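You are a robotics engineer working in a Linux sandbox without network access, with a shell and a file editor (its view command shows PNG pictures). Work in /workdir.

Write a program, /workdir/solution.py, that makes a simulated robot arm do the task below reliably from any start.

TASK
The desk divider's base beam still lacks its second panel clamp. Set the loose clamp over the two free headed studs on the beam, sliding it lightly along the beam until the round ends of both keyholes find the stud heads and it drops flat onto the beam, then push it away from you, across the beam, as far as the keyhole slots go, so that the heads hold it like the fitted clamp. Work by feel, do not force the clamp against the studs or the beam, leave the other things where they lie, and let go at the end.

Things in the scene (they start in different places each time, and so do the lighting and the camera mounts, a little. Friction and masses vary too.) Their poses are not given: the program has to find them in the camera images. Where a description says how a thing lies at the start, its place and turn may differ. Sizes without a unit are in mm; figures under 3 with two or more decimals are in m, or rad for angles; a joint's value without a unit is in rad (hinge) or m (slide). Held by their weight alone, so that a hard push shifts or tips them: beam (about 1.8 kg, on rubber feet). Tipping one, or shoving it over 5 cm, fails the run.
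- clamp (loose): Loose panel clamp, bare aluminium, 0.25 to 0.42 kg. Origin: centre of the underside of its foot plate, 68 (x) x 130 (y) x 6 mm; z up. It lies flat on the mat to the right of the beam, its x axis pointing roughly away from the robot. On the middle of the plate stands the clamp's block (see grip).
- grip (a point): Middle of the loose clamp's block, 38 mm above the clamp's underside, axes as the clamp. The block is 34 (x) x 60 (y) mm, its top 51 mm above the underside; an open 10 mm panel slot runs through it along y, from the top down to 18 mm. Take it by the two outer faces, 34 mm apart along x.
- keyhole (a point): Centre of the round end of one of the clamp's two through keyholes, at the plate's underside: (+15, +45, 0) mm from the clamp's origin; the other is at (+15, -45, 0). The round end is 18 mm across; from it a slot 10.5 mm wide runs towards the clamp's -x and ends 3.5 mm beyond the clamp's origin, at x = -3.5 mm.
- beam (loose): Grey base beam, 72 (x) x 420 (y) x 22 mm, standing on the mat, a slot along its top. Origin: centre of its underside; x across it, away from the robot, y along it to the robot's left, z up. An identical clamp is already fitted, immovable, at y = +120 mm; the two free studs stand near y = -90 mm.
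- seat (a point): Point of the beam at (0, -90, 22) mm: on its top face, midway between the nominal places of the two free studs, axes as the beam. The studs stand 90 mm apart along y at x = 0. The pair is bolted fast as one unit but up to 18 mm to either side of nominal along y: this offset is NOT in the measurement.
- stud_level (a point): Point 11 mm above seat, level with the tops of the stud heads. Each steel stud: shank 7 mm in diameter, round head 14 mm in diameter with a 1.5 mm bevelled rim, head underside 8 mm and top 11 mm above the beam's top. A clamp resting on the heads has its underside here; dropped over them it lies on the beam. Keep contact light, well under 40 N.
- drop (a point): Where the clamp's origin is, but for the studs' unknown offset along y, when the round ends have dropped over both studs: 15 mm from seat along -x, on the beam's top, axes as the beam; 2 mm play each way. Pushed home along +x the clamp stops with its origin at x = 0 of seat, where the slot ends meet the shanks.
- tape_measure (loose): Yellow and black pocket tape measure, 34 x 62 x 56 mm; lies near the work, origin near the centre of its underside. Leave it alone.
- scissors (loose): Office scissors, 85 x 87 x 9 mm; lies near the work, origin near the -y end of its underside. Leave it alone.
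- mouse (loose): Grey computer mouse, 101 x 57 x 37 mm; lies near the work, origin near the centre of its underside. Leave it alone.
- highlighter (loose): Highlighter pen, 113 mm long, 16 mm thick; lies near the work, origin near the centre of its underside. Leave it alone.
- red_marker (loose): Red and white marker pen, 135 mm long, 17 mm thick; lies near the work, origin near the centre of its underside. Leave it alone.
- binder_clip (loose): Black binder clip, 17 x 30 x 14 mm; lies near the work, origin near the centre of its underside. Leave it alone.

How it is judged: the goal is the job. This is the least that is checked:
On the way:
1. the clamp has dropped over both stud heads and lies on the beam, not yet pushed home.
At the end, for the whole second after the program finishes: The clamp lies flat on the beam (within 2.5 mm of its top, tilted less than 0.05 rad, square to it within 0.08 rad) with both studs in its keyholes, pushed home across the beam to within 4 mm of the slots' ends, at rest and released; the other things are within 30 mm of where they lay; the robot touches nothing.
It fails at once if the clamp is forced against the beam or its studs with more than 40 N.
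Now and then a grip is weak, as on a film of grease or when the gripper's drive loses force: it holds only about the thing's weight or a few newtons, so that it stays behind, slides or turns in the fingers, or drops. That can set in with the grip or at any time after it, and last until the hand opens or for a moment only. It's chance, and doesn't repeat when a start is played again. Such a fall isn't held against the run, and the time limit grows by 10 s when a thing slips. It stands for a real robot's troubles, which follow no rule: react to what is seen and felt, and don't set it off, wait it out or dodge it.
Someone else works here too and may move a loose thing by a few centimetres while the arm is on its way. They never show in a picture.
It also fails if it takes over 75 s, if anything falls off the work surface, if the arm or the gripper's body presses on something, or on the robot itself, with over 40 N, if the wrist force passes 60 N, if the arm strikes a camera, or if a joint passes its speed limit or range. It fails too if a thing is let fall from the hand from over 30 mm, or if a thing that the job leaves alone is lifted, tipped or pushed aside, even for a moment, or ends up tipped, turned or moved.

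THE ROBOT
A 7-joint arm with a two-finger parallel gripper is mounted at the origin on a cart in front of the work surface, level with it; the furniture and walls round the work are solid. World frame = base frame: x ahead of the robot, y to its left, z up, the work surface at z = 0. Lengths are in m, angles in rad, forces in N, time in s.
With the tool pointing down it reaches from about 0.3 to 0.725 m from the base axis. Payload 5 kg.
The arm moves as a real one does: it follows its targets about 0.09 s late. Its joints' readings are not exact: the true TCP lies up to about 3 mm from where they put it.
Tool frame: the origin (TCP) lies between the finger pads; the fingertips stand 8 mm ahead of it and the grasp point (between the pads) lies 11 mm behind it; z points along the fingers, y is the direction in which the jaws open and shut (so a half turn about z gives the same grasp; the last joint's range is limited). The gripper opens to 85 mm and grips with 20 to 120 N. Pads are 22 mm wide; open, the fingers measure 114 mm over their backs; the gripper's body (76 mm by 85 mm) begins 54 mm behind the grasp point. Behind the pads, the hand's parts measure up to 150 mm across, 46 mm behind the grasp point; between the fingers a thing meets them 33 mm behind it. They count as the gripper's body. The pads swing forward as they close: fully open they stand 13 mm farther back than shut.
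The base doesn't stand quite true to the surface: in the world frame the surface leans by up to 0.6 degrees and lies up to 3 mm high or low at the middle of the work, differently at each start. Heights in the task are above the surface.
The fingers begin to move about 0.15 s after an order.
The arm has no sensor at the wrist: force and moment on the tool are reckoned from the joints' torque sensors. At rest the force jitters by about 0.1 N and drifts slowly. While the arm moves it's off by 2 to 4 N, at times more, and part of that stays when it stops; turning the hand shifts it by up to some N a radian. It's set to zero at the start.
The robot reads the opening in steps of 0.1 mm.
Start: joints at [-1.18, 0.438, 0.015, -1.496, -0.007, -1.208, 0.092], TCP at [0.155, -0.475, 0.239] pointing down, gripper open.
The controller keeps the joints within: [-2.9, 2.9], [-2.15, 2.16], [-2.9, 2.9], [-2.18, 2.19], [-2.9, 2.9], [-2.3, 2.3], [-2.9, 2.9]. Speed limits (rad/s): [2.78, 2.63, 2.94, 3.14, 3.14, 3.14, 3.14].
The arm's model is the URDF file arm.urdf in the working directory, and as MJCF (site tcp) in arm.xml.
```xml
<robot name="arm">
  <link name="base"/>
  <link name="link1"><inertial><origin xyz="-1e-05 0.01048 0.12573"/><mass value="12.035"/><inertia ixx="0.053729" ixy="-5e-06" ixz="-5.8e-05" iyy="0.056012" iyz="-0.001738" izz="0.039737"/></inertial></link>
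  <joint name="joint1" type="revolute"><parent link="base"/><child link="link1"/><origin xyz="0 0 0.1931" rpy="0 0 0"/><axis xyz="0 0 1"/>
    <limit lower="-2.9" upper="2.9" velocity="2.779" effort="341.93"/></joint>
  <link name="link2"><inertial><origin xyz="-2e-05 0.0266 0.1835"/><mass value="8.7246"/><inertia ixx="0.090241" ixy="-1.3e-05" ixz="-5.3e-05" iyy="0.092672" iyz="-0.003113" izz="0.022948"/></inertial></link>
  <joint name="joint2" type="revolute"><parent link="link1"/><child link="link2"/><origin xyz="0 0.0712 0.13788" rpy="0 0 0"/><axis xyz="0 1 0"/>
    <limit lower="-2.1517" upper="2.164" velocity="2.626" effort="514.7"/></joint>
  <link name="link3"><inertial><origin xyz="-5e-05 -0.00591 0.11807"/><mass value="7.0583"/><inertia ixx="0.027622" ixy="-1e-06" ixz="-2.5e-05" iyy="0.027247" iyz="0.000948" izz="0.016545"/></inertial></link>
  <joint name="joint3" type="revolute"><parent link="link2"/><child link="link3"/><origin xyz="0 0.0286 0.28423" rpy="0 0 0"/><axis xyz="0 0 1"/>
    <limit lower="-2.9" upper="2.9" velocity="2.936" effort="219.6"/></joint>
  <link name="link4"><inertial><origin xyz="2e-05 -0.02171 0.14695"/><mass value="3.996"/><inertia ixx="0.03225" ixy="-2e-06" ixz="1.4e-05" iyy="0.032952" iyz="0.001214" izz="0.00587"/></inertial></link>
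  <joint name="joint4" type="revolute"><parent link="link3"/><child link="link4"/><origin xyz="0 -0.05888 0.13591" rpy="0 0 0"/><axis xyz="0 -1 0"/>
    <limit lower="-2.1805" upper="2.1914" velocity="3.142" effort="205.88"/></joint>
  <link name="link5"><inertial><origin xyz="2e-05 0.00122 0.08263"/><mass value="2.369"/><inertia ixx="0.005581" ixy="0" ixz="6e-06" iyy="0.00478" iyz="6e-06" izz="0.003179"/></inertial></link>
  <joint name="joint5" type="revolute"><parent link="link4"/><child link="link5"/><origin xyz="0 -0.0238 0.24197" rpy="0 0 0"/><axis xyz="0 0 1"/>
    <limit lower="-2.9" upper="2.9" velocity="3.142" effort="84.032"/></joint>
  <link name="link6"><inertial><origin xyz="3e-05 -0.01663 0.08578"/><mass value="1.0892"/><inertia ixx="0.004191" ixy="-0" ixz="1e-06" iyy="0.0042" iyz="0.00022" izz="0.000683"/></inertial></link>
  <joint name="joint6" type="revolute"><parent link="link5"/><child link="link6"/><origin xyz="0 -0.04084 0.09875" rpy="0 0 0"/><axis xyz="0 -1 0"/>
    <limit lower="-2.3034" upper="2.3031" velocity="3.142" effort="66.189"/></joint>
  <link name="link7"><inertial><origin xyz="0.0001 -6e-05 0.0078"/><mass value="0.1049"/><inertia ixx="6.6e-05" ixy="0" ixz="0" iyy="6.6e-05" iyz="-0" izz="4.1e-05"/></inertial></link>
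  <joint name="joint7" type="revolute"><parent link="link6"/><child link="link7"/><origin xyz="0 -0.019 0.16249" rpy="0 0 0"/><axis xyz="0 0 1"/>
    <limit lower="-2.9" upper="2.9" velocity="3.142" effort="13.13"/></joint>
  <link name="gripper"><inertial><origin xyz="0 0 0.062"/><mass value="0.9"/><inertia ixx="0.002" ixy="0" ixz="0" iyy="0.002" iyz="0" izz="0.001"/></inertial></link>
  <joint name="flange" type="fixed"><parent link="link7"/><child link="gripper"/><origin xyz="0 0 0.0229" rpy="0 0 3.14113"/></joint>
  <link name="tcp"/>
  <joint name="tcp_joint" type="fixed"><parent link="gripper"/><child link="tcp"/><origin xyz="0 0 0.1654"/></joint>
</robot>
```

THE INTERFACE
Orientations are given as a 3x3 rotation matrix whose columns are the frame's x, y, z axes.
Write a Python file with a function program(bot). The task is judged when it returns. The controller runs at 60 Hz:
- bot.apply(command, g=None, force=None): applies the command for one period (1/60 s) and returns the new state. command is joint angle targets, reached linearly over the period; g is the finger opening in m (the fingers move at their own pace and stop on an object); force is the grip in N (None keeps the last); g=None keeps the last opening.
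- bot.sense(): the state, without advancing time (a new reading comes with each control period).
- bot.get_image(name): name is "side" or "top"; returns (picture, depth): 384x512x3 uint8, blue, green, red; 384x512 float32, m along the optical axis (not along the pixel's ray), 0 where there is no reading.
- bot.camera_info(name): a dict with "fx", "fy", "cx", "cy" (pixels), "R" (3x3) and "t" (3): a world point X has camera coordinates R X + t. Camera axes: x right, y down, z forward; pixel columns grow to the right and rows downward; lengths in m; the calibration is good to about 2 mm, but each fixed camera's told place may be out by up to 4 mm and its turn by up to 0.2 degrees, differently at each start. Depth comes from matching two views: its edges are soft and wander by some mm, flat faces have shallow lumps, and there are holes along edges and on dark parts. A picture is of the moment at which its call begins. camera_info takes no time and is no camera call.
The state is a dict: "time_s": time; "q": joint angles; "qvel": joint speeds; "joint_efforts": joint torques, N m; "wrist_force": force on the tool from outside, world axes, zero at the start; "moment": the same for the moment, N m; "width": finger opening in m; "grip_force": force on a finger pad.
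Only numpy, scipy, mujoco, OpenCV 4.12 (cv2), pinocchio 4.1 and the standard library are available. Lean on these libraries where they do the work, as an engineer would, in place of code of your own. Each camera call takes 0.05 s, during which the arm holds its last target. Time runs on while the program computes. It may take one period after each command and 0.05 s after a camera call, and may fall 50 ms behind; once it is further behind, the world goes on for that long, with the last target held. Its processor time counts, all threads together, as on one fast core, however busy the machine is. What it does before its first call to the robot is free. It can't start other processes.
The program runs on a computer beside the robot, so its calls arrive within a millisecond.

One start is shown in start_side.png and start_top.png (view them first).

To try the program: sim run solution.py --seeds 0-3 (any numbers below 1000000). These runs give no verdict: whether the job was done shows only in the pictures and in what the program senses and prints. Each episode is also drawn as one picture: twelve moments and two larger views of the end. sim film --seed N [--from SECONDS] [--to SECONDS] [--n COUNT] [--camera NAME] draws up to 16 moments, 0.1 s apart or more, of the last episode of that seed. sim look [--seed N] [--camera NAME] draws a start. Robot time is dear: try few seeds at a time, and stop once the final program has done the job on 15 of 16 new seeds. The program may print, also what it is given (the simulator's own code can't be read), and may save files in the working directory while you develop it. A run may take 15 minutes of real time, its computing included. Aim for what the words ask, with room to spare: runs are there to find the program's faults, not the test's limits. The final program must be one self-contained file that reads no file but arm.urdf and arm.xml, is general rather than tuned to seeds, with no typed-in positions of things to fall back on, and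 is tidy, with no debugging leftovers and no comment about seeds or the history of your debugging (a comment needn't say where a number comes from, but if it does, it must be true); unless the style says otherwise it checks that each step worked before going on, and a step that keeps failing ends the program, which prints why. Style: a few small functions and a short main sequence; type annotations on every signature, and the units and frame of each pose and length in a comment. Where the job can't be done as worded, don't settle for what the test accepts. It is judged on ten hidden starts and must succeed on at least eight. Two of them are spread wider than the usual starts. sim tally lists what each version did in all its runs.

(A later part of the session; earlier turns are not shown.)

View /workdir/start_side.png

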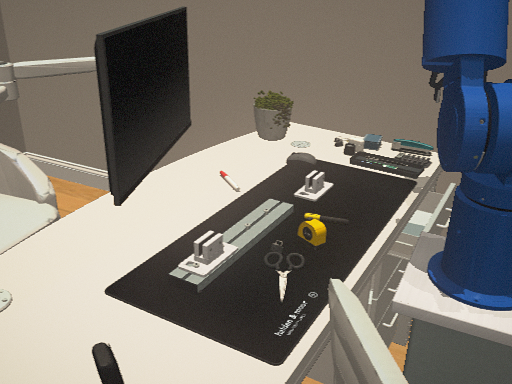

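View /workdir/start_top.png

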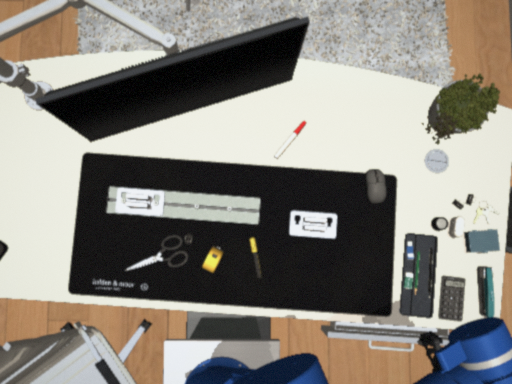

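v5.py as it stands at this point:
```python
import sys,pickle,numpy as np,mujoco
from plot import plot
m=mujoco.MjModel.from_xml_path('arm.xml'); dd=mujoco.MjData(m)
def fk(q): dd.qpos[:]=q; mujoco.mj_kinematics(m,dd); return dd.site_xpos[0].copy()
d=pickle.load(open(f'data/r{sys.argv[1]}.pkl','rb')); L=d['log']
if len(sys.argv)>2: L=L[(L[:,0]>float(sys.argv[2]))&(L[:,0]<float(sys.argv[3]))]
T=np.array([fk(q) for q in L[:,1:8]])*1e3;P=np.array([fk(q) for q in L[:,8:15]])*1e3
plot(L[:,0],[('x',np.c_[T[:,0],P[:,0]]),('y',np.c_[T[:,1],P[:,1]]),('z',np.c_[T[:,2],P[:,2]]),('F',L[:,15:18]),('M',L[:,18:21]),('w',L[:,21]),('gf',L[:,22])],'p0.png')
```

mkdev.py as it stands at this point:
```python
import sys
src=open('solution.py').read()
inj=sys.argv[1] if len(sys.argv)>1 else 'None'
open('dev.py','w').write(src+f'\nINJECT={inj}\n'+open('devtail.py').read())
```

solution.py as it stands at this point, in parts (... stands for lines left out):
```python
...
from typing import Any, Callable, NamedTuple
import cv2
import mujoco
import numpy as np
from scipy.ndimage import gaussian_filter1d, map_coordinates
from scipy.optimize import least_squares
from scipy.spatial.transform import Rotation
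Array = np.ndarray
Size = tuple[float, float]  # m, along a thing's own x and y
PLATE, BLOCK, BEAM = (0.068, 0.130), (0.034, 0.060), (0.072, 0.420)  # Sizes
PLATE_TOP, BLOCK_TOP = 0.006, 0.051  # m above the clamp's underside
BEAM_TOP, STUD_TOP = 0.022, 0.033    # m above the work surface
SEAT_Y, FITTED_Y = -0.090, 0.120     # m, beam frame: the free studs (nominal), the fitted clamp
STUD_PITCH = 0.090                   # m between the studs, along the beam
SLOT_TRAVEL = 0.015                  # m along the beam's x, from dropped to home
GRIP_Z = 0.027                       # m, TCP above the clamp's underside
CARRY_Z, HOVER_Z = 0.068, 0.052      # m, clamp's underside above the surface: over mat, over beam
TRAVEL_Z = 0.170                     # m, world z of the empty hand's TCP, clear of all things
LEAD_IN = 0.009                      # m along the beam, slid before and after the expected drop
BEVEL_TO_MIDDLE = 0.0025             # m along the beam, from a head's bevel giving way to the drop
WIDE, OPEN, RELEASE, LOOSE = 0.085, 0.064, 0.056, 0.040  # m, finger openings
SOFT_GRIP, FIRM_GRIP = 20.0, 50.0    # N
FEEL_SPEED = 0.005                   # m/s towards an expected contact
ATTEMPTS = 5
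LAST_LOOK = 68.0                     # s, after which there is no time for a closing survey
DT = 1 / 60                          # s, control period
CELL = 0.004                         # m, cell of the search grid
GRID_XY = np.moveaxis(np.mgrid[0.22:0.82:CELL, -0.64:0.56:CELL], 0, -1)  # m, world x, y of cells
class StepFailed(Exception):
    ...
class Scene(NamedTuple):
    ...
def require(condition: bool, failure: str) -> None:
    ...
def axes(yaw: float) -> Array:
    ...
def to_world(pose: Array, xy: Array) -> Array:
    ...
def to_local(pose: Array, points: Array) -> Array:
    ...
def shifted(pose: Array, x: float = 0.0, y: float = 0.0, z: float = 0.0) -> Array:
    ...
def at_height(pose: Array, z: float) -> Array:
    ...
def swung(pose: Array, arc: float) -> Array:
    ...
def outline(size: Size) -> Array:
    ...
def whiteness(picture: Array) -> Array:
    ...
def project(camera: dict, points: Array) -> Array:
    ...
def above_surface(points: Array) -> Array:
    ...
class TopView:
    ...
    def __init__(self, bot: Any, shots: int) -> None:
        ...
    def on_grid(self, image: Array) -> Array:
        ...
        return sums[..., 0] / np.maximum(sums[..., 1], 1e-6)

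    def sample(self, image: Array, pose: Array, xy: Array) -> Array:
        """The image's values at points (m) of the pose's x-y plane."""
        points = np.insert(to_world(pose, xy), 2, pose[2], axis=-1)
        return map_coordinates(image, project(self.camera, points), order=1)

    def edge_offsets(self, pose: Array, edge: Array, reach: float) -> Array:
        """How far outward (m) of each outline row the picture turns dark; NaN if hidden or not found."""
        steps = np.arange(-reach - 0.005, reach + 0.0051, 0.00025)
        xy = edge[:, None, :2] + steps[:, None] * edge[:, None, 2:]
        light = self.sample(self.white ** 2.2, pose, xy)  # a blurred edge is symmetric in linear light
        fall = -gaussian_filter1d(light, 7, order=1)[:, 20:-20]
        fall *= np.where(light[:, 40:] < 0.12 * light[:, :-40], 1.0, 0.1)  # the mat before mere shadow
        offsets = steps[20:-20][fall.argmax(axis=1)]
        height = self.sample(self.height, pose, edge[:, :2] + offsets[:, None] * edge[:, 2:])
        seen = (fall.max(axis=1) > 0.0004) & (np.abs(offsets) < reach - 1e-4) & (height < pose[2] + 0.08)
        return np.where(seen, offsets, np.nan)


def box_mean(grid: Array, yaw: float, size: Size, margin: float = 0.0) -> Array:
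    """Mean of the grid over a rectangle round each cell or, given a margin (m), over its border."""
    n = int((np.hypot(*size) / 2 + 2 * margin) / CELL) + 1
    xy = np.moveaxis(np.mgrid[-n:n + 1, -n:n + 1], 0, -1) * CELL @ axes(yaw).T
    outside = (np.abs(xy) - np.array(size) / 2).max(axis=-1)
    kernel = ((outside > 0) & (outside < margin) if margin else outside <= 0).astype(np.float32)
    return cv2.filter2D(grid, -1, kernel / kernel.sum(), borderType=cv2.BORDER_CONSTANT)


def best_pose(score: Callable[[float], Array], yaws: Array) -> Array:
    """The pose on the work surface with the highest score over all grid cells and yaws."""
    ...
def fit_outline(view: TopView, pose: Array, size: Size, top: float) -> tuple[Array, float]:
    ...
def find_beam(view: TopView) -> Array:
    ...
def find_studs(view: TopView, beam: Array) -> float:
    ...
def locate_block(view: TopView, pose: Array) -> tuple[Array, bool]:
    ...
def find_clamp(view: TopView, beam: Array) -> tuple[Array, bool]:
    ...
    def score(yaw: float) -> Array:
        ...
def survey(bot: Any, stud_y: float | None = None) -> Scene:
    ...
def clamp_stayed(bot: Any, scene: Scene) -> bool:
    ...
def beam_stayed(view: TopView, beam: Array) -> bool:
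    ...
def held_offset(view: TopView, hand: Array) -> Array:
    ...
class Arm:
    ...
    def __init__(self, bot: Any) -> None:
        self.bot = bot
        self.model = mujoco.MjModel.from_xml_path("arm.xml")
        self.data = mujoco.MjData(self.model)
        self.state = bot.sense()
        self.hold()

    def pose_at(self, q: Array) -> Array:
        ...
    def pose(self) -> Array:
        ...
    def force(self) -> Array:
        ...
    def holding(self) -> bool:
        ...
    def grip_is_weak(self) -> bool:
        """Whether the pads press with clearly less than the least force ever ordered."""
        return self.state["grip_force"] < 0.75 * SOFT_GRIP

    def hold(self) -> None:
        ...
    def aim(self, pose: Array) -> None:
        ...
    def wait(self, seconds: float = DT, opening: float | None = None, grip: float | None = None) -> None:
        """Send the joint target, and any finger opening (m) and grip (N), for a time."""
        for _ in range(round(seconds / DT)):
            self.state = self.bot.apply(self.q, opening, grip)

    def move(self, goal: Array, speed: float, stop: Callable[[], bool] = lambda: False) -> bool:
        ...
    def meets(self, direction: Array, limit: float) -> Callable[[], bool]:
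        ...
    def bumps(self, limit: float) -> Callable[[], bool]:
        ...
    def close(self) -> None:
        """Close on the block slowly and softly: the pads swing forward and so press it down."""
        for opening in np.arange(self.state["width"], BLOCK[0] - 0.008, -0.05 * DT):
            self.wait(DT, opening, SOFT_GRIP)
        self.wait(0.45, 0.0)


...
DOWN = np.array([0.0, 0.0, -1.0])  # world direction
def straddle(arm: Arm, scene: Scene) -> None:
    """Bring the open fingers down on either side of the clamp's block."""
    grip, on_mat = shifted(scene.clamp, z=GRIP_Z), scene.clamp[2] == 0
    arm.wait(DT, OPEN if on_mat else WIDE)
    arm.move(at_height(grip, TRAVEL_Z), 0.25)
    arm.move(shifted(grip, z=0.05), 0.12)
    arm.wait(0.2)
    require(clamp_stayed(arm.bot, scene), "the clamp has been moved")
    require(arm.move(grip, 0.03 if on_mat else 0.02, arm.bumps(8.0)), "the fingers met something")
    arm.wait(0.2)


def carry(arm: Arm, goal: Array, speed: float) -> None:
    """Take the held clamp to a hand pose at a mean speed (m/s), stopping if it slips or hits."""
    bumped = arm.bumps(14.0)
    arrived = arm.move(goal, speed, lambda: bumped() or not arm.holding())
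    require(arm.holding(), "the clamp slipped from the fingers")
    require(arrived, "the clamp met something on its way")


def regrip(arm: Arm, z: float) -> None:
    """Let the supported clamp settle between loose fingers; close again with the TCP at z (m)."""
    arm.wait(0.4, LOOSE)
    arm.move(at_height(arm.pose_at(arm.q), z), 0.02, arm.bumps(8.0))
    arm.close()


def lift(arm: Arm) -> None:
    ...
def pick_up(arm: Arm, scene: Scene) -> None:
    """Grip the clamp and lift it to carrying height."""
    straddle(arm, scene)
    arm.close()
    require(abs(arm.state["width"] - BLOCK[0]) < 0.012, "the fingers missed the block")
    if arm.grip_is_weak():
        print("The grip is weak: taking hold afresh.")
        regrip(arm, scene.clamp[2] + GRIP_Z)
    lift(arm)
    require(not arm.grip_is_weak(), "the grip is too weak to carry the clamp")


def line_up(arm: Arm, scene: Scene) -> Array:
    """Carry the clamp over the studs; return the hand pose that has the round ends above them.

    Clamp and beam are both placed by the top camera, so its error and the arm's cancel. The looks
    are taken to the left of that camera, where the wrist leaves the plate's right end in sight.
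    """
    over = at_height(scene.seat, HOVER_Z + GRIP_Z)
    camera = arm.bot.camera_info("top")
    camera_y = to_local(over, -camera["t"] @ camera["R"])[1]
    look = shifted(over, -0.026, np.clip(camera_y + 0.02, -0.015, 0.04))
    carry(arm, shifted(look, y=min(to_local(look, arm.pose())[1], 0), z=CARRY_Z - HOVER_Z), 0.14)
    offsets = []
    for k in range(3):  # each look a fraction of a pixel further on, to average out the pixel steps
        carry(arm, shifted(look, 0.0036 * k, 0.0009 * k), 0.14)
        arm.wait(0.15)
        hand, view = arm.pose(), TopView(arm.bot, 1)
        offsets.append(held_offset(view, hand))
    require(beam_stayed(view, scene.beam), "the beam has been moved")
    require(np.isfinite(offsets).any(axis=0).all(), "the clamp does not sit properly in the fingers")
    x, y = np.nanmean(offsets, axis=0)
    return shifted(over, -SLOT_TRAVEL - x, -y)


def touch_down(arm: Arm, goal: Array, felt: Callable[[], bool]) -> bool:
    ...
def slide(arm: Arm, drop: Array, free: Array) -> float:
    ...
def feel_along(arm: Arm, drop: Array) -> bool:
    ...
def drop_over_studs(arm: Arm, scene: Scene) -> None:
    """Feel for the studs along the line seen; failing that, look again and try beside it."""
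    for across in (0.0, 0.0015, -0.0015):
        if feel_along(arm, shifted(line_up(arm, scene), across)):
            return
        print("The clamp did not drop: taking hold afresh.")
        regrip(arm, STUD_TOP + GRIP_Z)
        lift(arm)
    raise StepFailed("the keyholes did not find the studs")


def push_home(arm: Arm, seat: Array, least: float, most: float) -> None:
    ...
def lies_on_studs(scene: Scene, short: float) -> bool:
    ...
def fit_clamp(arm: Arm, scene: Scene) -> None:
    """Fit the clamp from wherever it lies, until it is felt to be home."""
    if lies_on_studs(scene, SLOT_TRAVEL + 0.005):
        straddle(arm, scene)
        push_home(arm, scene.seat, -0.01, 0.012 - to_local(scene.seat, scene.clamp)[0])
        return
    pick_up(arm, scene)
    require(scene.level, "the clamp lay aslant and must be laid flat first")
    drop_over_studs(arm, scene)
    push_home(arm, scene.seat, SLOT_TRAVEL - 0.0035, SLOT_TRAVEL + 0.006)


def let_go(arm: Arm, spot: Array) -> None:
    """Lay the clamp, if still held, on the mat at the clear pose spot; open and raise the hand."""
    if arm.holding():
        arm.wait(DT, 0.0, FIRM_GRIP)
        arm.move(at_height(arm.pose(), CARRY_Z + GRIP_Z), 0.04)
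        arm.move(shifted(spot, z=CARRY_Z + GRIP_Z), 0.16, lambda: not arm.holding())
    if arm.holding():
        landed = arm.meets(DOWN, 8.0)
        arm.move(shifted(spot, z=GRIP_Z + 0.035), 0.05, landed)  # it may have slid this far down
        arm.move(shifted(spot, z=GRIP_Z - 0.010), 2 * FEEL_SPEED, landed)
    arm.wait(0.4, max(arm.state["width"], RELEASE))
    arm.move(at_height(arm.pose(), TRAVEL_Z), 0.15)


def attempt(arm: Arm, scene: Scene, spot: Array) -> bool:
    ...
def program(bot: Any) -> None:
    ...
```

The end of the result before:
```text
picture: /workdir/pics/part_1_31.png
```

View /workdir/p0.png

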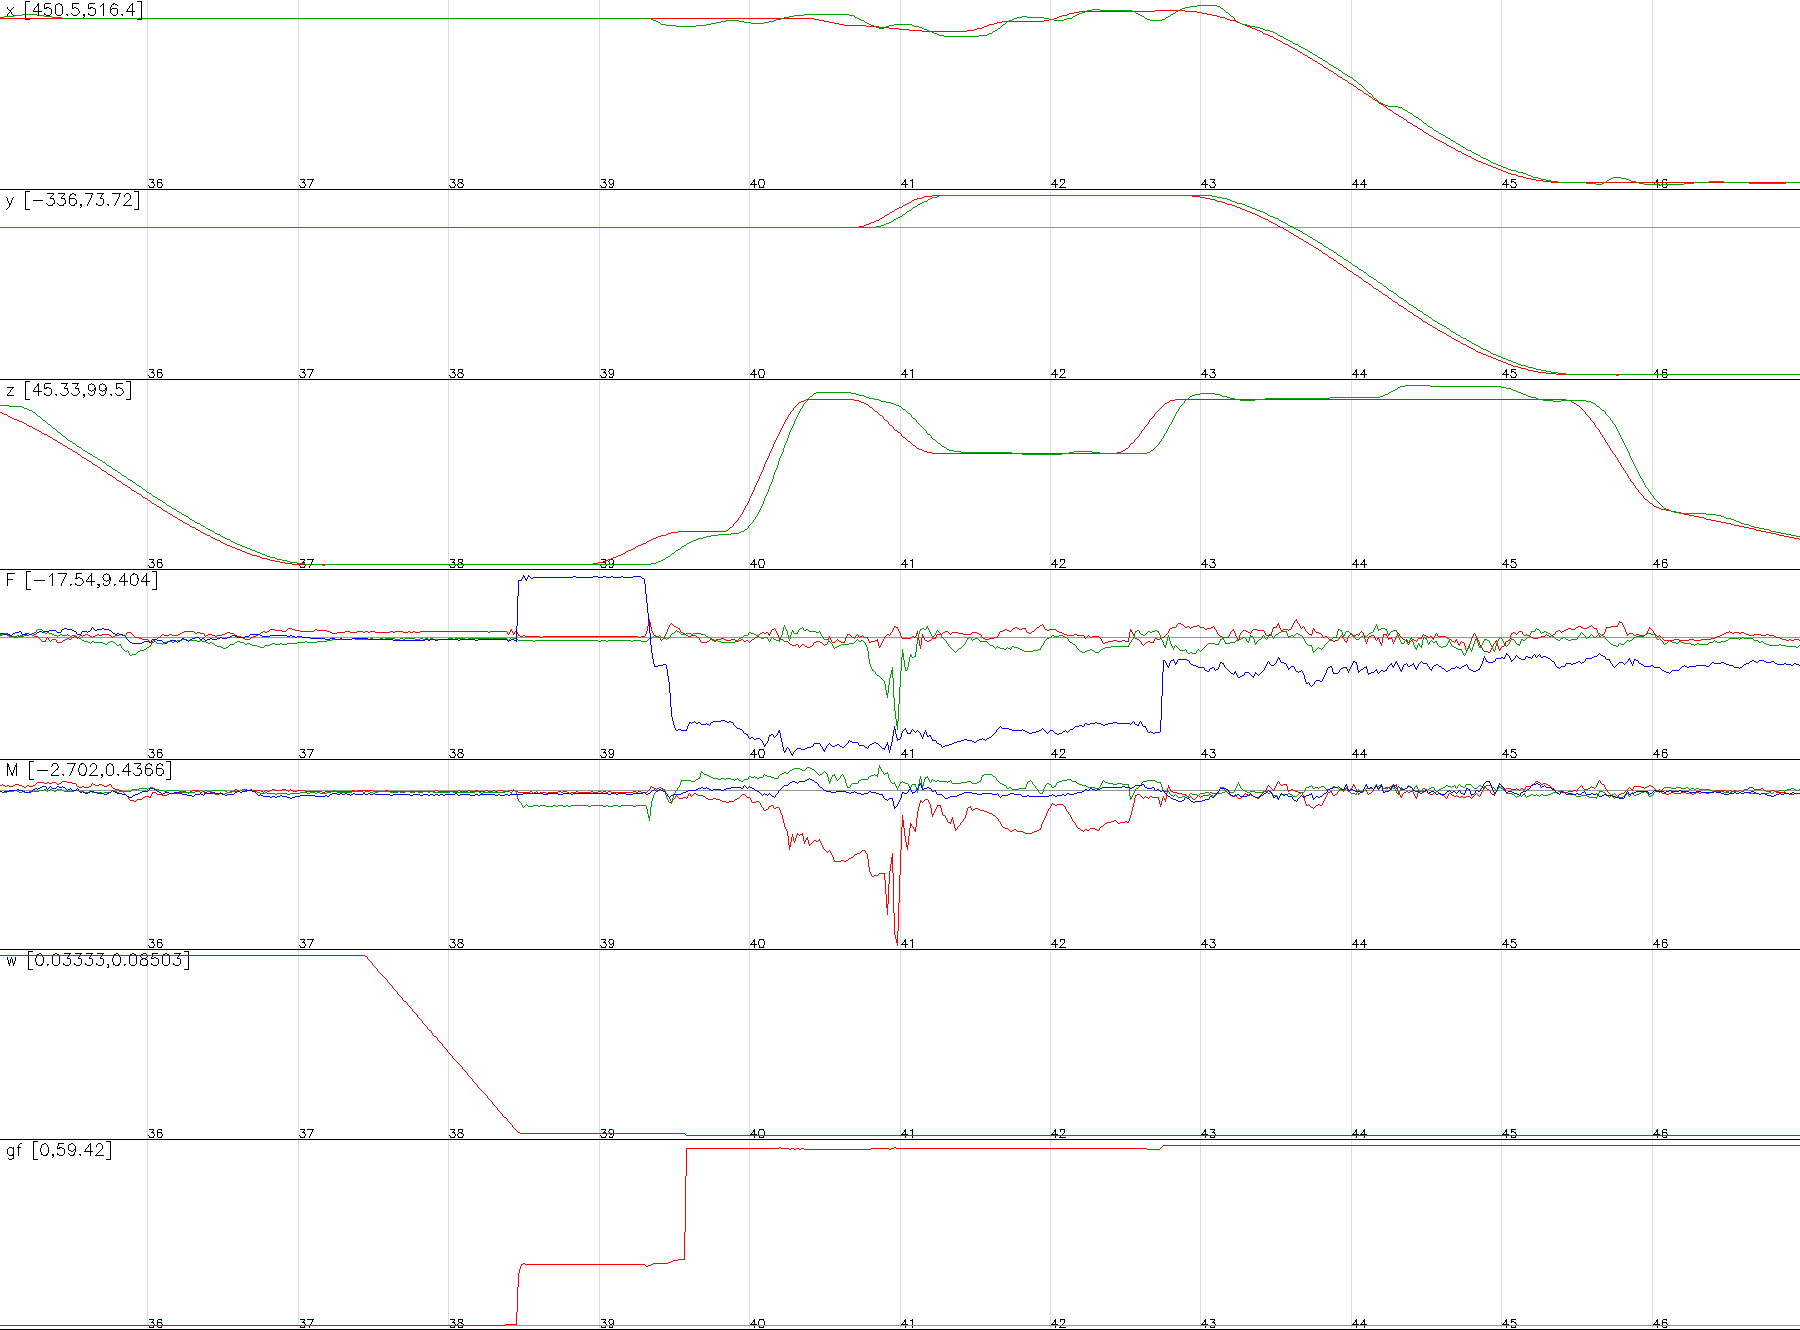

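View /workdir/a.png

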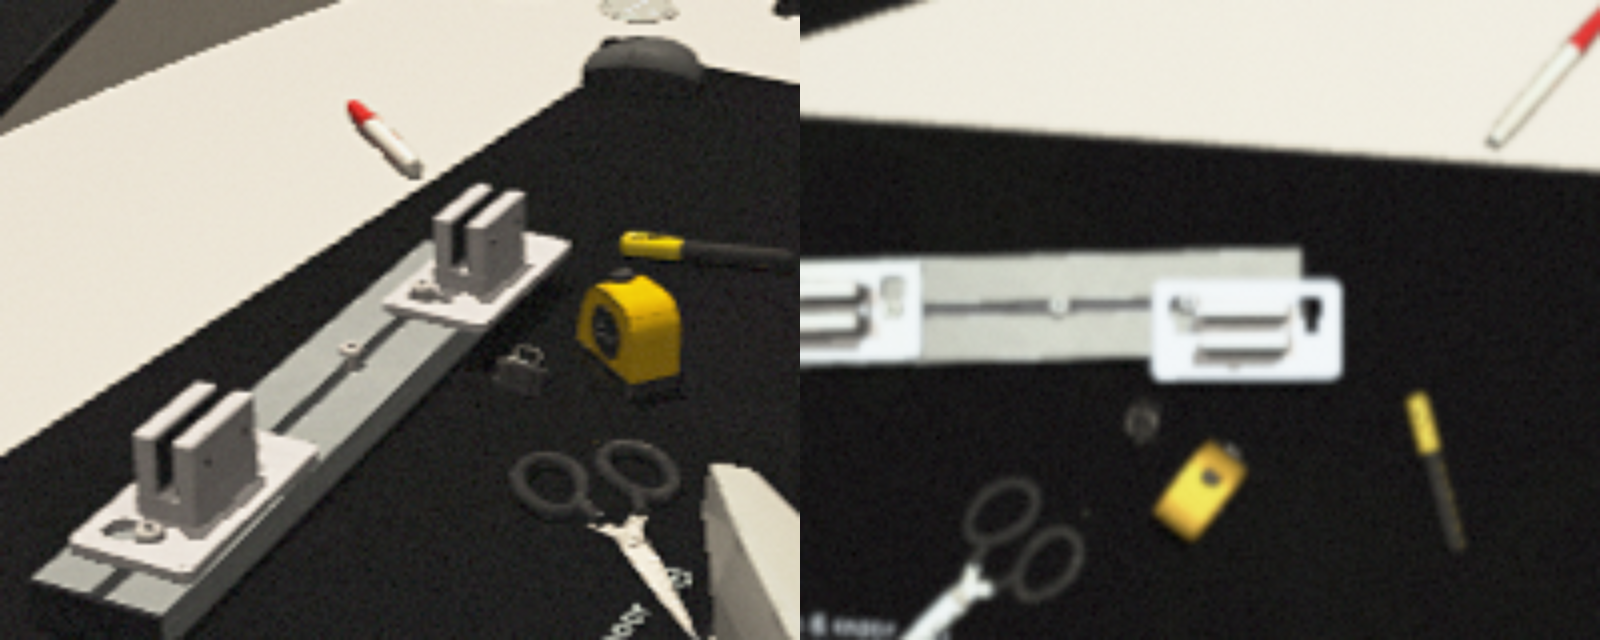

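```bash
cd /workdir; python3 -c "
import pickle,numpy as np
np.set_printoptions(precision=1,suppress=True,linewidth=200)
for k,a,b in(('7337',11.3,13.4),('5705',5.5,7.8)):
  L=pickle.load(open(f'data/r{k}.pkl','rb'))['log']; print((L[(L[:,0]>a)&(L[:,0]<b)][::6][:,[0,17,21,22]]*[1,1,1e3,1]).T)"
python3 - <<'E'
s=open('solution.py').read()
def rep(a,b):
    global s
    assert s.count(a)==1,(a,s.count(a)); s=s.replace(a,b)
def block(a,b,new):
    global s
    i=s.index(a); j=s.index(b,i) if b else len(s); s=s[:i]+new+s[j:]
block("def regrip(","def line_up(",'''def loosen(arm: Arm, pose: Array) -> None:
    """Let the supported clamp settle between loose fingers and bring the hand to a pose close by."""
    arm.wait(0.4, LOOSE)
    arm.move(pose, 0.02, arm.bumps(8.0))
    arm.wait(0.2)


def take(arm: Arm) -> None:
    """Grip the clamp between the fingers and lift it to carrying height.

    It is eased up first. If the grip proves weak, or a stud head holds the clamp (the beam would
    come up with it), it is taken afresh a little to one side, to bring the round end to the head.
    """
    start = arm.pose_at(arm.q)
    for across in (0.004, -0.004, -0.008, -0.012, 0.0):
        pose, caught = arm.pose_at(arm.q), arm.meets(-DOWN, 8.0)
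        arm.close()
        require(abs(arm.state["width"] - BLOCK[0]) < 0.012, "the fingers missed the block")
        if arm.move(shifted(pose, z=0.010), 0.015, lambda: caught() or arm.grip_is_weak()):
            arm.wait(0.25, 0.0, FIRM_GRIP)
            if not (caught() or arm.grip_is_weak()):
                carry(arm, at_height(pose, CARRY_Z + GRIP_Z), 0.07)
                require(not arm.grip_is_weak(), "the grip is too weak to carry the clamp")
                return
        print("The grip is weak or the clamp is caught: taking hold afresh.")
        arm.move(shifted(pose, z=0.002), 2 * FEEL_SPEED, arm.meets(DOWN, 5.0))
        loosen(arm, shifted(start, across))
    raise StepFailed("the clamp cannot be lifted")


''')
rep("""        regrip(arm, STUD_TOP + GRIP_Z)
        lift(arm)
""","""        loosen(arm, at_height(arm.pose(), STUD_TOP + GRIP_Z))
        take(arm)
""")
rep("""    if lies_on_studs(scene, SLOT_TRAVEL + 0.005):
        straddle(arm, scene)
""","""    straddle(arm, scene)
    if lies_on_studs(scene, SLOT_TRAVEL + 0.005):
""")
rep("    pick_up(arm, scene)\n","    take(arm)\n")
rep("self.wait(0.45, 0.0)\n","self.wait(0.3, 0.0)\n")
open('solution.py','w').write(s)
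t=open('devtail.py').read().replace("pick_up","take straddle")
open('devtail.py','w').write(t)
E
[ $? = 0 ] && {
run(){ python3 mkdev.py "$2"; cp dev.py dev_$1.py; sim run dev_$1.py --seeds $1 > out_$1.txt 2>&1; }
run 31 "('y',-0.225,0.6)"; run 35 "('y',-0.245,0.6)";run 36 "('y',-0.125,0.6)"; cat out_3[156].txt | grep -v held_off; }
```

```text
[[11.3 11.4 11.5 11.6 11.7 11.8 11.9 12.  12.1 12.2 12.3 12.4 12.5 12.6 12.7 12.8 12.9 13.  13.1 13.2 13.3]
 [-2.  -2.  11.5 11.5 11.2 11.2 11.2 11.2 11.2 11.1 11.2 -6.2 -7.3 -6.7 -6.8 -5.4 -6.4 -6.1 -5.5 -4.6 -1.8]
 [43.6 38.6 33.9 33.8 33.8 33.8 33.8 33.8 33.8 33.8 33.8 33.8 33.8 33.8 33.2 33.1 33.1 33.  32.9 32.5 25.4]
 [ 0.   0.  18.9 20.5 20.4 20.4 20.4 20.4 20.4 20.4 20.4 20.4 20.3 20.3 54.5 49.9 49.9 49.9 49.9 49.8  0. ]]
[[ 5.5  5.6  5.7  5.8  5.9  6.   6.1  6.2  6.3  6.4  6.5  6.6  6.7  6.8  6.9  7.   7.1  7.2  7.3  7.4  7.5  7.6  7.7]
 [-1.  -1.  -1.  -1.  -0.9 -0.8  5.2  7.2 -0.8 -1.4 -1.4 -2.2 -2.4 -3.8 -3.5 -4.  -4.  -4.  -3.6 -3.5 -3.  -2.2 -1.7]
 [61.9 56.9 51.9 46.9 41.9 36.9 33.7 33.8 33.7 33.7 33.7 33.8 33.8 33.8 33.8 33.8 33.7 33.7 33.7 33.7 33.7 33.4 27.1]
 [ 0.   0.   0.   0.   0.   0.  20.7 20.8 20.1 20.  20.  16.6 16.4 15.6 13.9 12.4 15.7 16.3 16.4 16.4 16.4 16.4  0. ]]
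seed 31: ran (75.22 s, 2.6 s of it while the program computed)
  peaks (forces smoothed over 0.04 s; joint_speed as a share of its limit): {'wrist_N': 13.34, 'joint_speed': 0.62}; upsets: ['clamp was moved 18 mm at 1.7 s']
  printed:
        0.0 survey beam [0.5297 0.174  0.     0.0286] ys -0.0872 clamp [ 0.4513 -0.3345  0.     -0.5267] rel [ -92.9027 -418.8328] level True
        0.8 straddle FAIL the clamp has been moved
    Step failed: the clamp has been moved.
        3.2 let_go None
        5.3 survey beam [0.5297 0.174  0.     0.0286] ys -0.0872 clamp [ 0.4517 -0.3163  0.     -0.5259] rel [ -91.9777 -400.6853] level True
        6.2 straddle None
       10.5 take None
       13.3 line_up FAIL the clamp slipped from the fingers
    Step failed: the clamp slipped from the fingers.
       16.7 let_go None
       19.8 survey beam [0.5298 0.1744 0.     0.029 ] ys -0.0872 clamp [ 0.5109  0.0005  0.0189 -0.0005] rel [-23.9469 -86.093 ] level True
       20.7 straddle None
    The grip is weak or the clamp is caught: taking hold afresh.
    The grip is weak or the clamp is caught: taking hold afresh.
    The grip is weak or the clamp is caught: taking hold afresh.
    The grip is weak or the clamp is caught: taking hold afresh.
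    The grip is weak or the clamp is caught: taking hold afresh.
       26.7 take FAIL the clamp cannot be lifted
    Step failed: the clamp cannot be lifted.
       39.4 let_go None
       42.6 survey beam [0.5245 0.1749 0.     0.0118] ys -0.0872 clamp [ 0.5105  0.0021  0.0178 -0.0452] rel [-16.0617 -85.37  ] level True
       43.5 straddle None
    The grip is weak or the clamp is caught: taking hold afresh.
    The grip is weak or the clamp is caught: taking hold afresh.
       49.5 take None
       57.2 line_up [0.5052 0.0895 0.079  0.0118]
       59.9 touch_down 1000.0 z 55.8 F [-2.4 -0.9  7.2]
       64.7 slide -1.3 z 55.8 F [-1.1 -1.3 -4.4]
       66.4 touch_down 1000.0 z 44.9 F [-3.9 -0.8 10.2]
       59.2 feel_along True
       68.8 push_home end rel seat [-1.666   0.8844]
       72.7 let_go None
    The clamp is home by feel; no time is left to look.
    key 7337
seed 31 drawn, picture: /workdir/pics/film_41_31.png
1 run
seed 35: ran (67.99 s, 3.27 s of it while the program computed)
  peaks (forces smoothed over 0.04 s; joint_speed as a share of its limit): {'wrist_N': 51.68, 'joint_speed': 0.56}; upsets: ['clamp was moved 22 mm at 1.9 s']
  printed:
        0.0 survey beam [ 0.5713  0.1191  0.     -0.0936] ys -0.0906 clamp [ 0.4449 -0.1833  0.     -0.3923] rel [ -97.5932 -222.3602] level True
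        1.0 straddle FAIL the clamp has been moved
    Step failed: the clamp has been moved.
        3.7 let_go None
        6.1 survey beam [ 0.5712  0.1192  0.     -0.0943] ys -0.0906 clamp [ 0.4484 -0.2053  0.     -0.3924] rel [ -91.7593 -243.996 ] level True
        6.9 straddle None
       11.4 take None
       14.2 line_up FAIL the clamp slipped from the fingers
    Step failed: the clamp slipped from the fingers.
       16.3 let_go None
       19.4 survey beam [ 0.5711  0.119   0.     -0.0956] ys -0.0906 clamp [ 0.4703 -0.0543  0.     -0.1511] rel [-83.778  -91.5413] level True
       20.4 straddle None
       25.4 take None
       28.2 line_up FAIL the beam has been moved
    Step failed: the beam has been moved.
       30.4 let_go None
       39.3 survey beam [ 0.5712  0.1192  0.     -0.0942] ys -0.0906 clamp [ 0.4424 -0.1833  0.     -0.395 ] rel [ -99.7917 -222.6928] level True
       40.2 straddle None
       44.7 take None
       47.5 line_up [ 0.5495  0.0293  0.079  -0.0942]
       51.4 touch_down 1000.0 z 61.1 F [-1.2  1.5  7.2]
       55.2 slide -3.2 z 61.1 F [-0.4 -0.2 -3.3]
       56.2 touch_down 1000.0 z 50.3 F [-2.4  1.9 14.7]
       50.8 feel_along True
       58.6 push_home end rel seat [ 5.4365 -4.2067]
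       62.5 let_go None
       65.8 survey beam [ 0.5714  0.1188  0.     -0.0941] ys -0.0906 clamp [ 0.5616  0.0236  0.0227 -0.0914] rel [-0.8175 -5.1784] level True
    The clamp is home.
    key 7091
seed 35 drawn, picture: /workdir/pics/film_42_35.png
1 run
seed 36: ran (43.9 s, 2.02 s of it while the program computed)
  peaks (forces smoothed over 0.04 s; joint_speed as a share of its limit): {'wrist_N': 16.43, 'joint_speed': 0.46}
  printed:
        0.0 survey beam [ 0.5164  0.1866  0.     -0.0312] ys -0.0825 clamp [ 0.4386 -0.2936  0.     -0.3426] rel [ -62.7845 -399.9462] level True
        0.8 straddle None
        5.1 take None
        7.9 line_up FAIL the clamp met something on its way
    Step failed: the clamp met something on its way.
       10.9 let_go None
       14.6 survey beam [ 0.5165  0.1866  0.     -0.0314] ys -0.0825 clamp [ 0.4358  0.0905  0.     -0.0891] rel [-77.5922 -16.1193] level True
       15.5 straddle None
       20.9 take None
       23.7 line_up [ 0.5032  0.104   0.079  -0.0314]
       26.2 touch_down 1000.0 z 60.0 F [-3.3  0.3  9.1]
       30.2 slide -1.0 z 59.9 F [-2.9 -0.5 -2.4]
       31.7 touch_down 1000.0 z 49.0 F [-2.9  1.  16.4]
       25.6 feel_along True
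       34.1 push_home end rel seat [ 8.1824 -1.4928]
       38.1 let_go None
       41.5 survey beam [ 0.5167  0.1867  0.     -0.0307] ys -0.0825 clamp [ 0.516   0.1029  0.0236 -0.0312] rel [ 1.8362 -1.2997] level True
    The clamp is home.
    key 5046
seed 36 drawn, picture: /workdir/pics/film_43_36.png
1 run
```

```bash
cd /workdir; python3 v5.py 7091 14 39; grep held out_35.txt; python3 - <<'E'
import pickle,cv2,numpy as np
d=pickle.load(open('data/r7091.pkl','rb'))
I=[i for i in d['img'] if 19<i[0]<20]; J=[i for i in d['img'] if 28<i[0]<31]
cv2.imwrite('a.png',np.hstack([cv2.resize(I[0][2][0][150:310,170:330],None,fx=4,fy=4),cv2.resize(I[1][2][0][120:280,150:310],None,fx=4,fy=4),cv2.resize(J[-1][2][0][120:280,150:310],None,fx=4,fy=4)]))
E
```

View /workdir/p0.png

View /workdir/a.png

```text
       29.4 held_offset [-1.9  0.2]
       29.9 held_offset [-1.8  0.5]
       30.4 held_offset [-1.9  0.2]
       49.8 held_offset [-2.  1.]
       50.3 held_offset [-1.5  1. ]
       50.8 held_offset [-2.   0.7]
```

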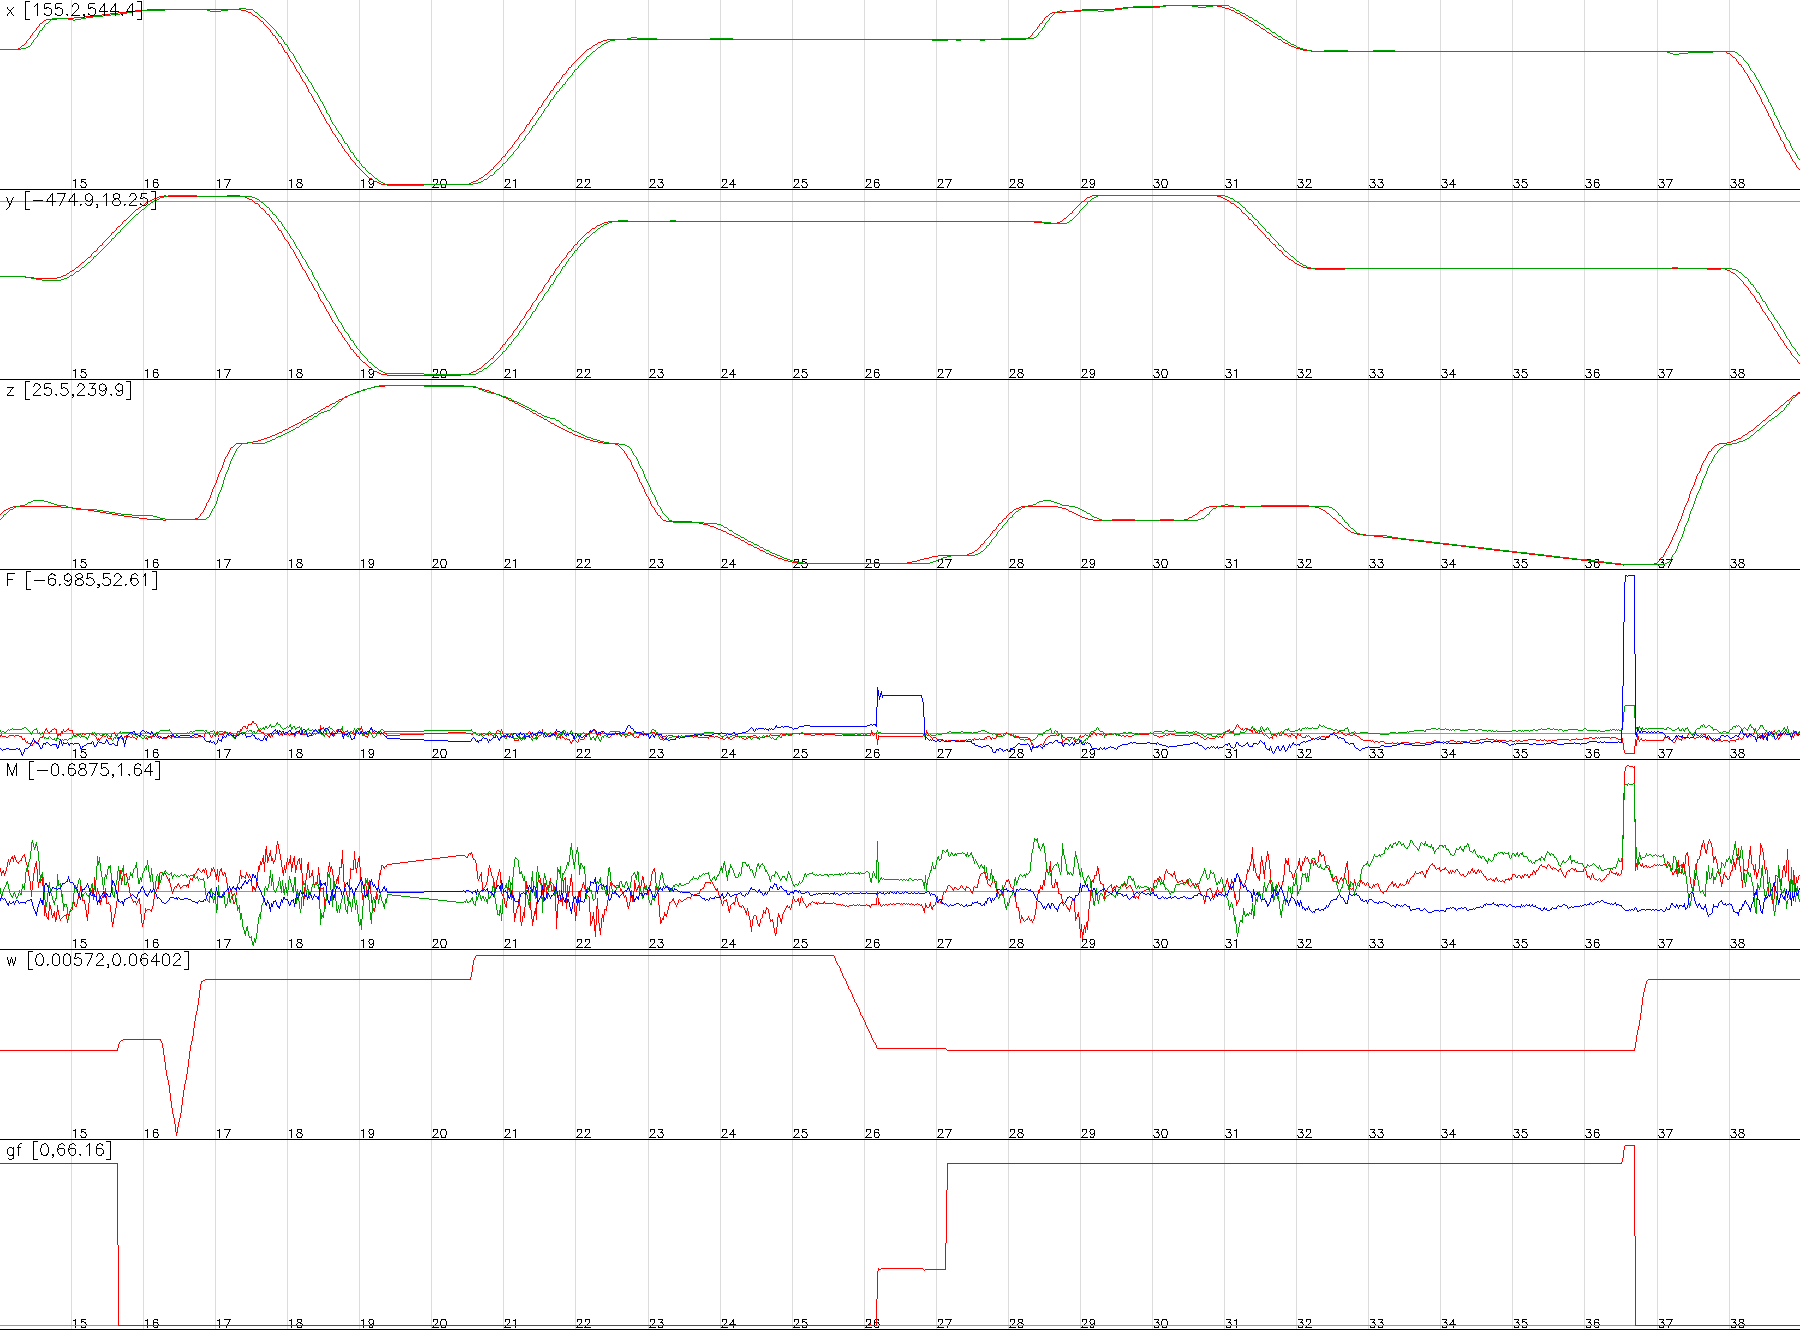

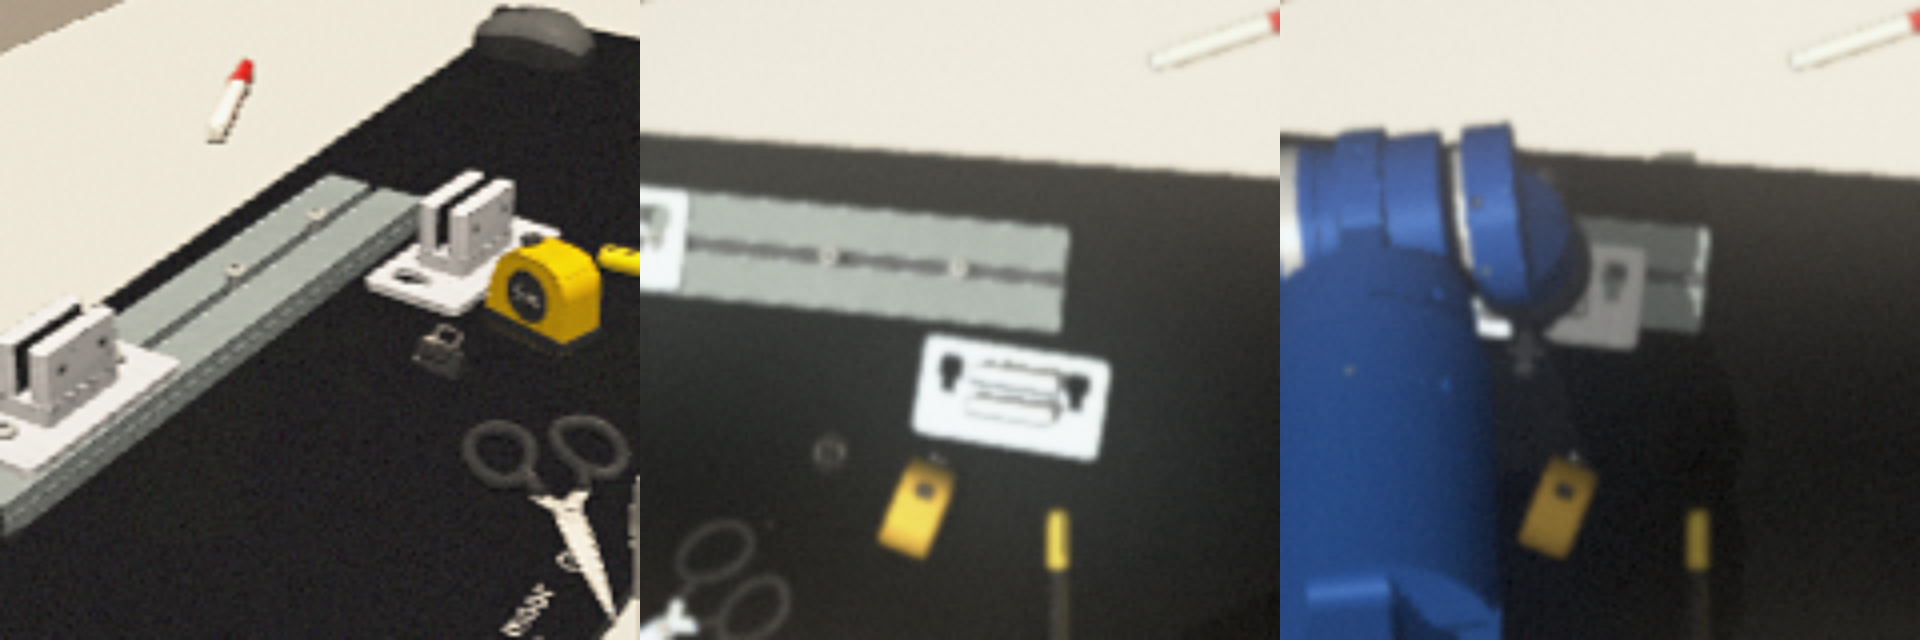

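```bash
cd /workdir; python3 - <<'E'
s=open('solution.py').read()
def rep(a,b):
    global s
    assert s.count(a)==1,(a,s.count(a)); s=s.replace(a,b)
def block(a,b,new):
    global s
    i=s.index(a); j=s.index(b,i) if b else len(s); s=s[:i]+new+s[j:]
block("    def edge_offsets(","def box_mean(",'''    def edge_offsets(self, pose: Array, edge: Array, reach: float) -> Array:
        """How far (m) outside each outline row the picture turns dark; NaN if hidden or not found.

        The greatest ratio of light tells the edge from a mere shadow's. The steepest fall just
        inside that place then locates it, since blur is symmetric in linear light.
        """
        steps = np.arange(-reach - 0.006, reach + 0.0061, 0.00025)
        xy = edge[:, None, :2] + steps[:, None] * edge[:, None, 2:]
        light = self.sample(self.white ** 2.2, pose, xy) + 0.01
        fall = -gaussian_filter1d(light, 7, order=1)
        ratio = fall / gaussian_filter1d(light, 7) * (np.abs(steps - 0.002) < reach + 0.002)
        inside = steps[ratio.argmax(axis=1), None] - steps
        offsets = steps[(fall * (inside >= 0) * (inside < 0.007)).argmax(axis=1)]
        height = self.sample(self.height, pose, edge[:, :2] + offsets[:, None] * edge[:, 2:])
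        seen = (ratio.max(axis=1) > 0.008) & (np.abs(offsets) < reach) & (height < pose[2] + 0.08)
        return np.where(seen, offsets, np.nan)


''')
rep("""    require(arm.move(grip, 0.03 if on_mat else 0.02, arm.bumps(8.0)), "the fingers met something")
    arm.wait(0.2)
""","""    bumped = arm.bumps(7.0)
    require(arm.move(shifted(grip, z=0.008), 0.04 if on_mat else 0.02, bumped), "the fingers met something")
    if not arm.move(grip, 2 * FEEL_SPEED, bumped):  # a fingertip is on the beam: grip a little higher
        arm.move(shifted(arm.pose(), z=0.005), 0.02)
    arm.wait(0.2)
""")
rep("""    look = shifted(over, -0.026, np.clip(camera_y + 0.02, -0.015, 0.04))
    carry(arm, shifted(look, y=min(to_local(look, arm.pose())[1], 0), z=CARRY_Z - HOVER_Z), 0.14)
""","""    look = shifted(over, y=np.clip(camera_y + 0.02, -0.015, 0.04))
    carry(arm, shifted(look, y=min(to_local(look, arm.pose())[1], 0), z=CARRY_Z - HOVER_Z), 0.14)
    carry(arm, look, 0.14)  # along the beam's middle, away from the things beside it
""")
rep("shifted(look, 0.0036 * k, 0.0009 * k), 0.14)","shifted(look, -0.026 + 0.0036 * k, 0.0009 * k), 0.07)")
rep("""        landed = arm.meets(DOWN, 8.0)
        arm.move(shifted(spot, z=GRIP_Z + 0.035), 0.05, landed)  # it may have slid this far down
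        arm.move(shifted(spot, z=GRIP_Z - 0.010), 2 * FEEL_SPEED, landed)
""","""        arm.move(shifted(spot, z=GRIP_Z + 0.030), 0.04, arm.meets(DOWN, 8.0))  # it may hang this low
        arm.move(shifted(spot, z=GRIP_Z - 0.008), 1.2 * FEEL_SPEED, arm.meets(DOWN, 5.0))
""")
rep('''        """Whether the pads press with clearly less than the least force ever ordered."""
        return self.state["grip_force"] < 0.75 * SOFT_GRIP''','''        """Whether the pads press with clearly less than the force ordered."""
        return self.state["grip_force"] < 0.7 * self.grip''')
rep("        self.state = bot.sense()\n","        self.state = bot.sense()\n        self.grip = SOFT_GRIP\n")
rep("""        for _ in range(round(seconds / DT)):
            self.state = self.bot.apply(self.q, opening, grip)""","""        self.grip = grip or self.grip
        for _ in range(round(seconds / DT)):
            self.state = self.bot.apply(self.q, opening, self.grip)""")
rep("arm.wait(0.25, 0.0, FIRM_GRIP)","arm.wait(0.3, 0.0, FIRM_GRIP)")
open('solution.py','w').write(s)
E
cat > t4.py <<'E'
import solution
from solution import *
import pickle,glob,os,sys
np.set_printoptions(precision=1,suppress=True,linewidth=200)
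class B:
    def __init__(s,ims,d): s.ims=list(ims); s.d=d
    def get_image(s,n): return s.ims.pop(0)
    def camera_info(s,n): return s.d[n]
class F:
    def sense(s): return {'q':np.zeros(7)}
arm=Arm(F())
def frac(view,beam):
    edge = outline(BEAM); edge = edge[edge[:, 1] < -0.185]
    fits = np.abs(view.edge_offsets(shifted(beam, z=BEAM_TOP), edge, 0.007)) < 0.004
    return '%.2f/%.2f'%(fits[edge[:, 2] != 0].mean(),fits[edge[:, 3] != 0].mean())
for f in sorted(glob.glob('data/r*')):
    d=pickle.load(open(f,'rb')); I=d['img']; i=0; out=f[5:10]; ys=None
    while i<len(I):
        t,n,im,q=I[i]
        if n=='side' and abs(q[0]+1.18)<.15:
            b=B([x[2] for x in I[i:i+5]],d); s=survey(b,ys); v=TopView(B([x[2] for x in I[i+1:i+5]],d),4); i+=5
            if ys is None: ys=to_local(s.beam,s.seat)[1]; out+=' sh %.2f %.2f'%(fit_outline(v,s.beam,BEAM,.022)[1],fit_outline(v,s.clamp,PLATE,.003)[1])
            elif s.clamp[2]>0: out+=f' S{to_local(s.seat,s.clamp)*1e3} {(s.clamp[3]-s.seat[3]):.3f}'
        elif n=='side': i+=1
        else:
            for k in range(3):
                v=TopView(B([I[i][2]],d),1); out+=f' {held_offset(v,arm.pose_at(I[i][3]))*1e3}'; i+=1
            out+=' '+frac(v,s.beam)+f' mv {beam_stayed(v,shifted(s.beam,.012)):d}{beam_stayed(v,shifted(s.beam,0,.012)):d}{beam_stayed(v,shifted(s.beam,0,-.012)):d}'
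    print(out)
E
python3 t4.py
```

```text
r4701 sh 1.00 1.00 [ 0.7 -0.8] [ 0.9 -0. ] [ 0.9 -0.5] 1.00/1.00 mv 000 S[-0.1 -0.4] -0.000
r4704 sh 0.99 1.00 [-0.6  0.2] [-0.8  0.2] [-0.6 -0.3] 0.93/0.97 mv 000 [ 2.  -0.8] [1.9 0.5] [1.7 0.2] 0.93/1.00 mv 000 S[1.7 0.6] -0.001
r4788 sh 0.99 1.00 [3.2 1.5] [3.5 1.2] [3.  0.7] 1.00/1.00 mv 000 S[-0.7 -2.2] 0.002
r4895 sh 0.99 1.00 [-3.8  1.2] [-3.3  1. ] [-3.8  1.7] 1.00/1.00 mv 000 S[ 1.2 -1.1] 0.003
r5046 sh 0.99 1.00 [-4.4  0.2] [-4.3  0.7] [-4.4  0.7] 1.00/1.00 mv 000 S[ 1.8 -1.3] -0.001
r5267 sh 1.00 1.00 [3.1 1.5] [2.9 1.2] [3.  1.2] 1.00/1.00 mv 000 S[-1.  -0.5] 0.001
r5332 sh 0.99 1.00 [4.7 1.2] [4.7 1. ] [4.9 1. ] 1.00/1.00 mv 000 S[ 0.7 -0.1] -0.001
r5538 sh 1.00 1.00 [-1.3 -0.8] [-1.3 -0.8] [-1.6 -0.8] 1.00/1.00 mv 000 S[-0.2 -0.9] -0.001
r5615 sh 0.99 1.00 [-4.8 -4. ] [-5.  -4.3] [-4.6 -4.3] 1.00/1.00 mv 000 S[ 2.4 -0.6] 0.001
r5630 sh 0.99 1.00 [-1.6  0.5] [-1.5  0.7] [-1.8  0.2] 1.00/1.00 mv 000 S[-0.6  0.2] 0.001
r5705 sh 0.99 1.00 [-3.9 -1.8] [-0.  -3.3] [ 5.6 -2.8] 1.00/1.00 mv 000 S[-0.2 -2.8] 0.001
r5794 sh 0.99 1.00 [-1.6  1.7] [-1.6  1.7] [-1.8  1.5] 1.00/1.00 mv 000 S[1.8 1. ] 0.000
r6075 sh 1.00 1.00 [-2.8 -0.3] [-2.8 -0.3] [-2.5 -0.8] 1.00/1.00 mv 000 S[-1.9  1.3] -0.000
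r6612 sh 1.00 1.00 [ nan -9.3] [nan nan] [nan nan] 1.00/1.00 mv 000 [nan nan] [nan nan] [nan nan] 1.00/1.00 mv 000 [-0.6 -0.5] [-0.5 -0.5] [-0.6 -0.8] 1.00/1.00 mv 000 S[-3.6 -4.5] 0.000
r6616 sh 0.99 1.00 [-5.5 -4.5] [-5.5 -4.8] [-5.5 -4.8] 1.00/1.00 mv 000 S[-1.9 -2.5] 0.001
Traceback (most recent call last):
  File "/workdir/t4.py", line 27, in <module>
    v=TopView(B([I[i][2]],d),1); out+=f' {held_offset(v,arm.pose_at(I[i][3]))*1e3}'; i+=1
                 ~^^^
IndexError: list index out of range
```

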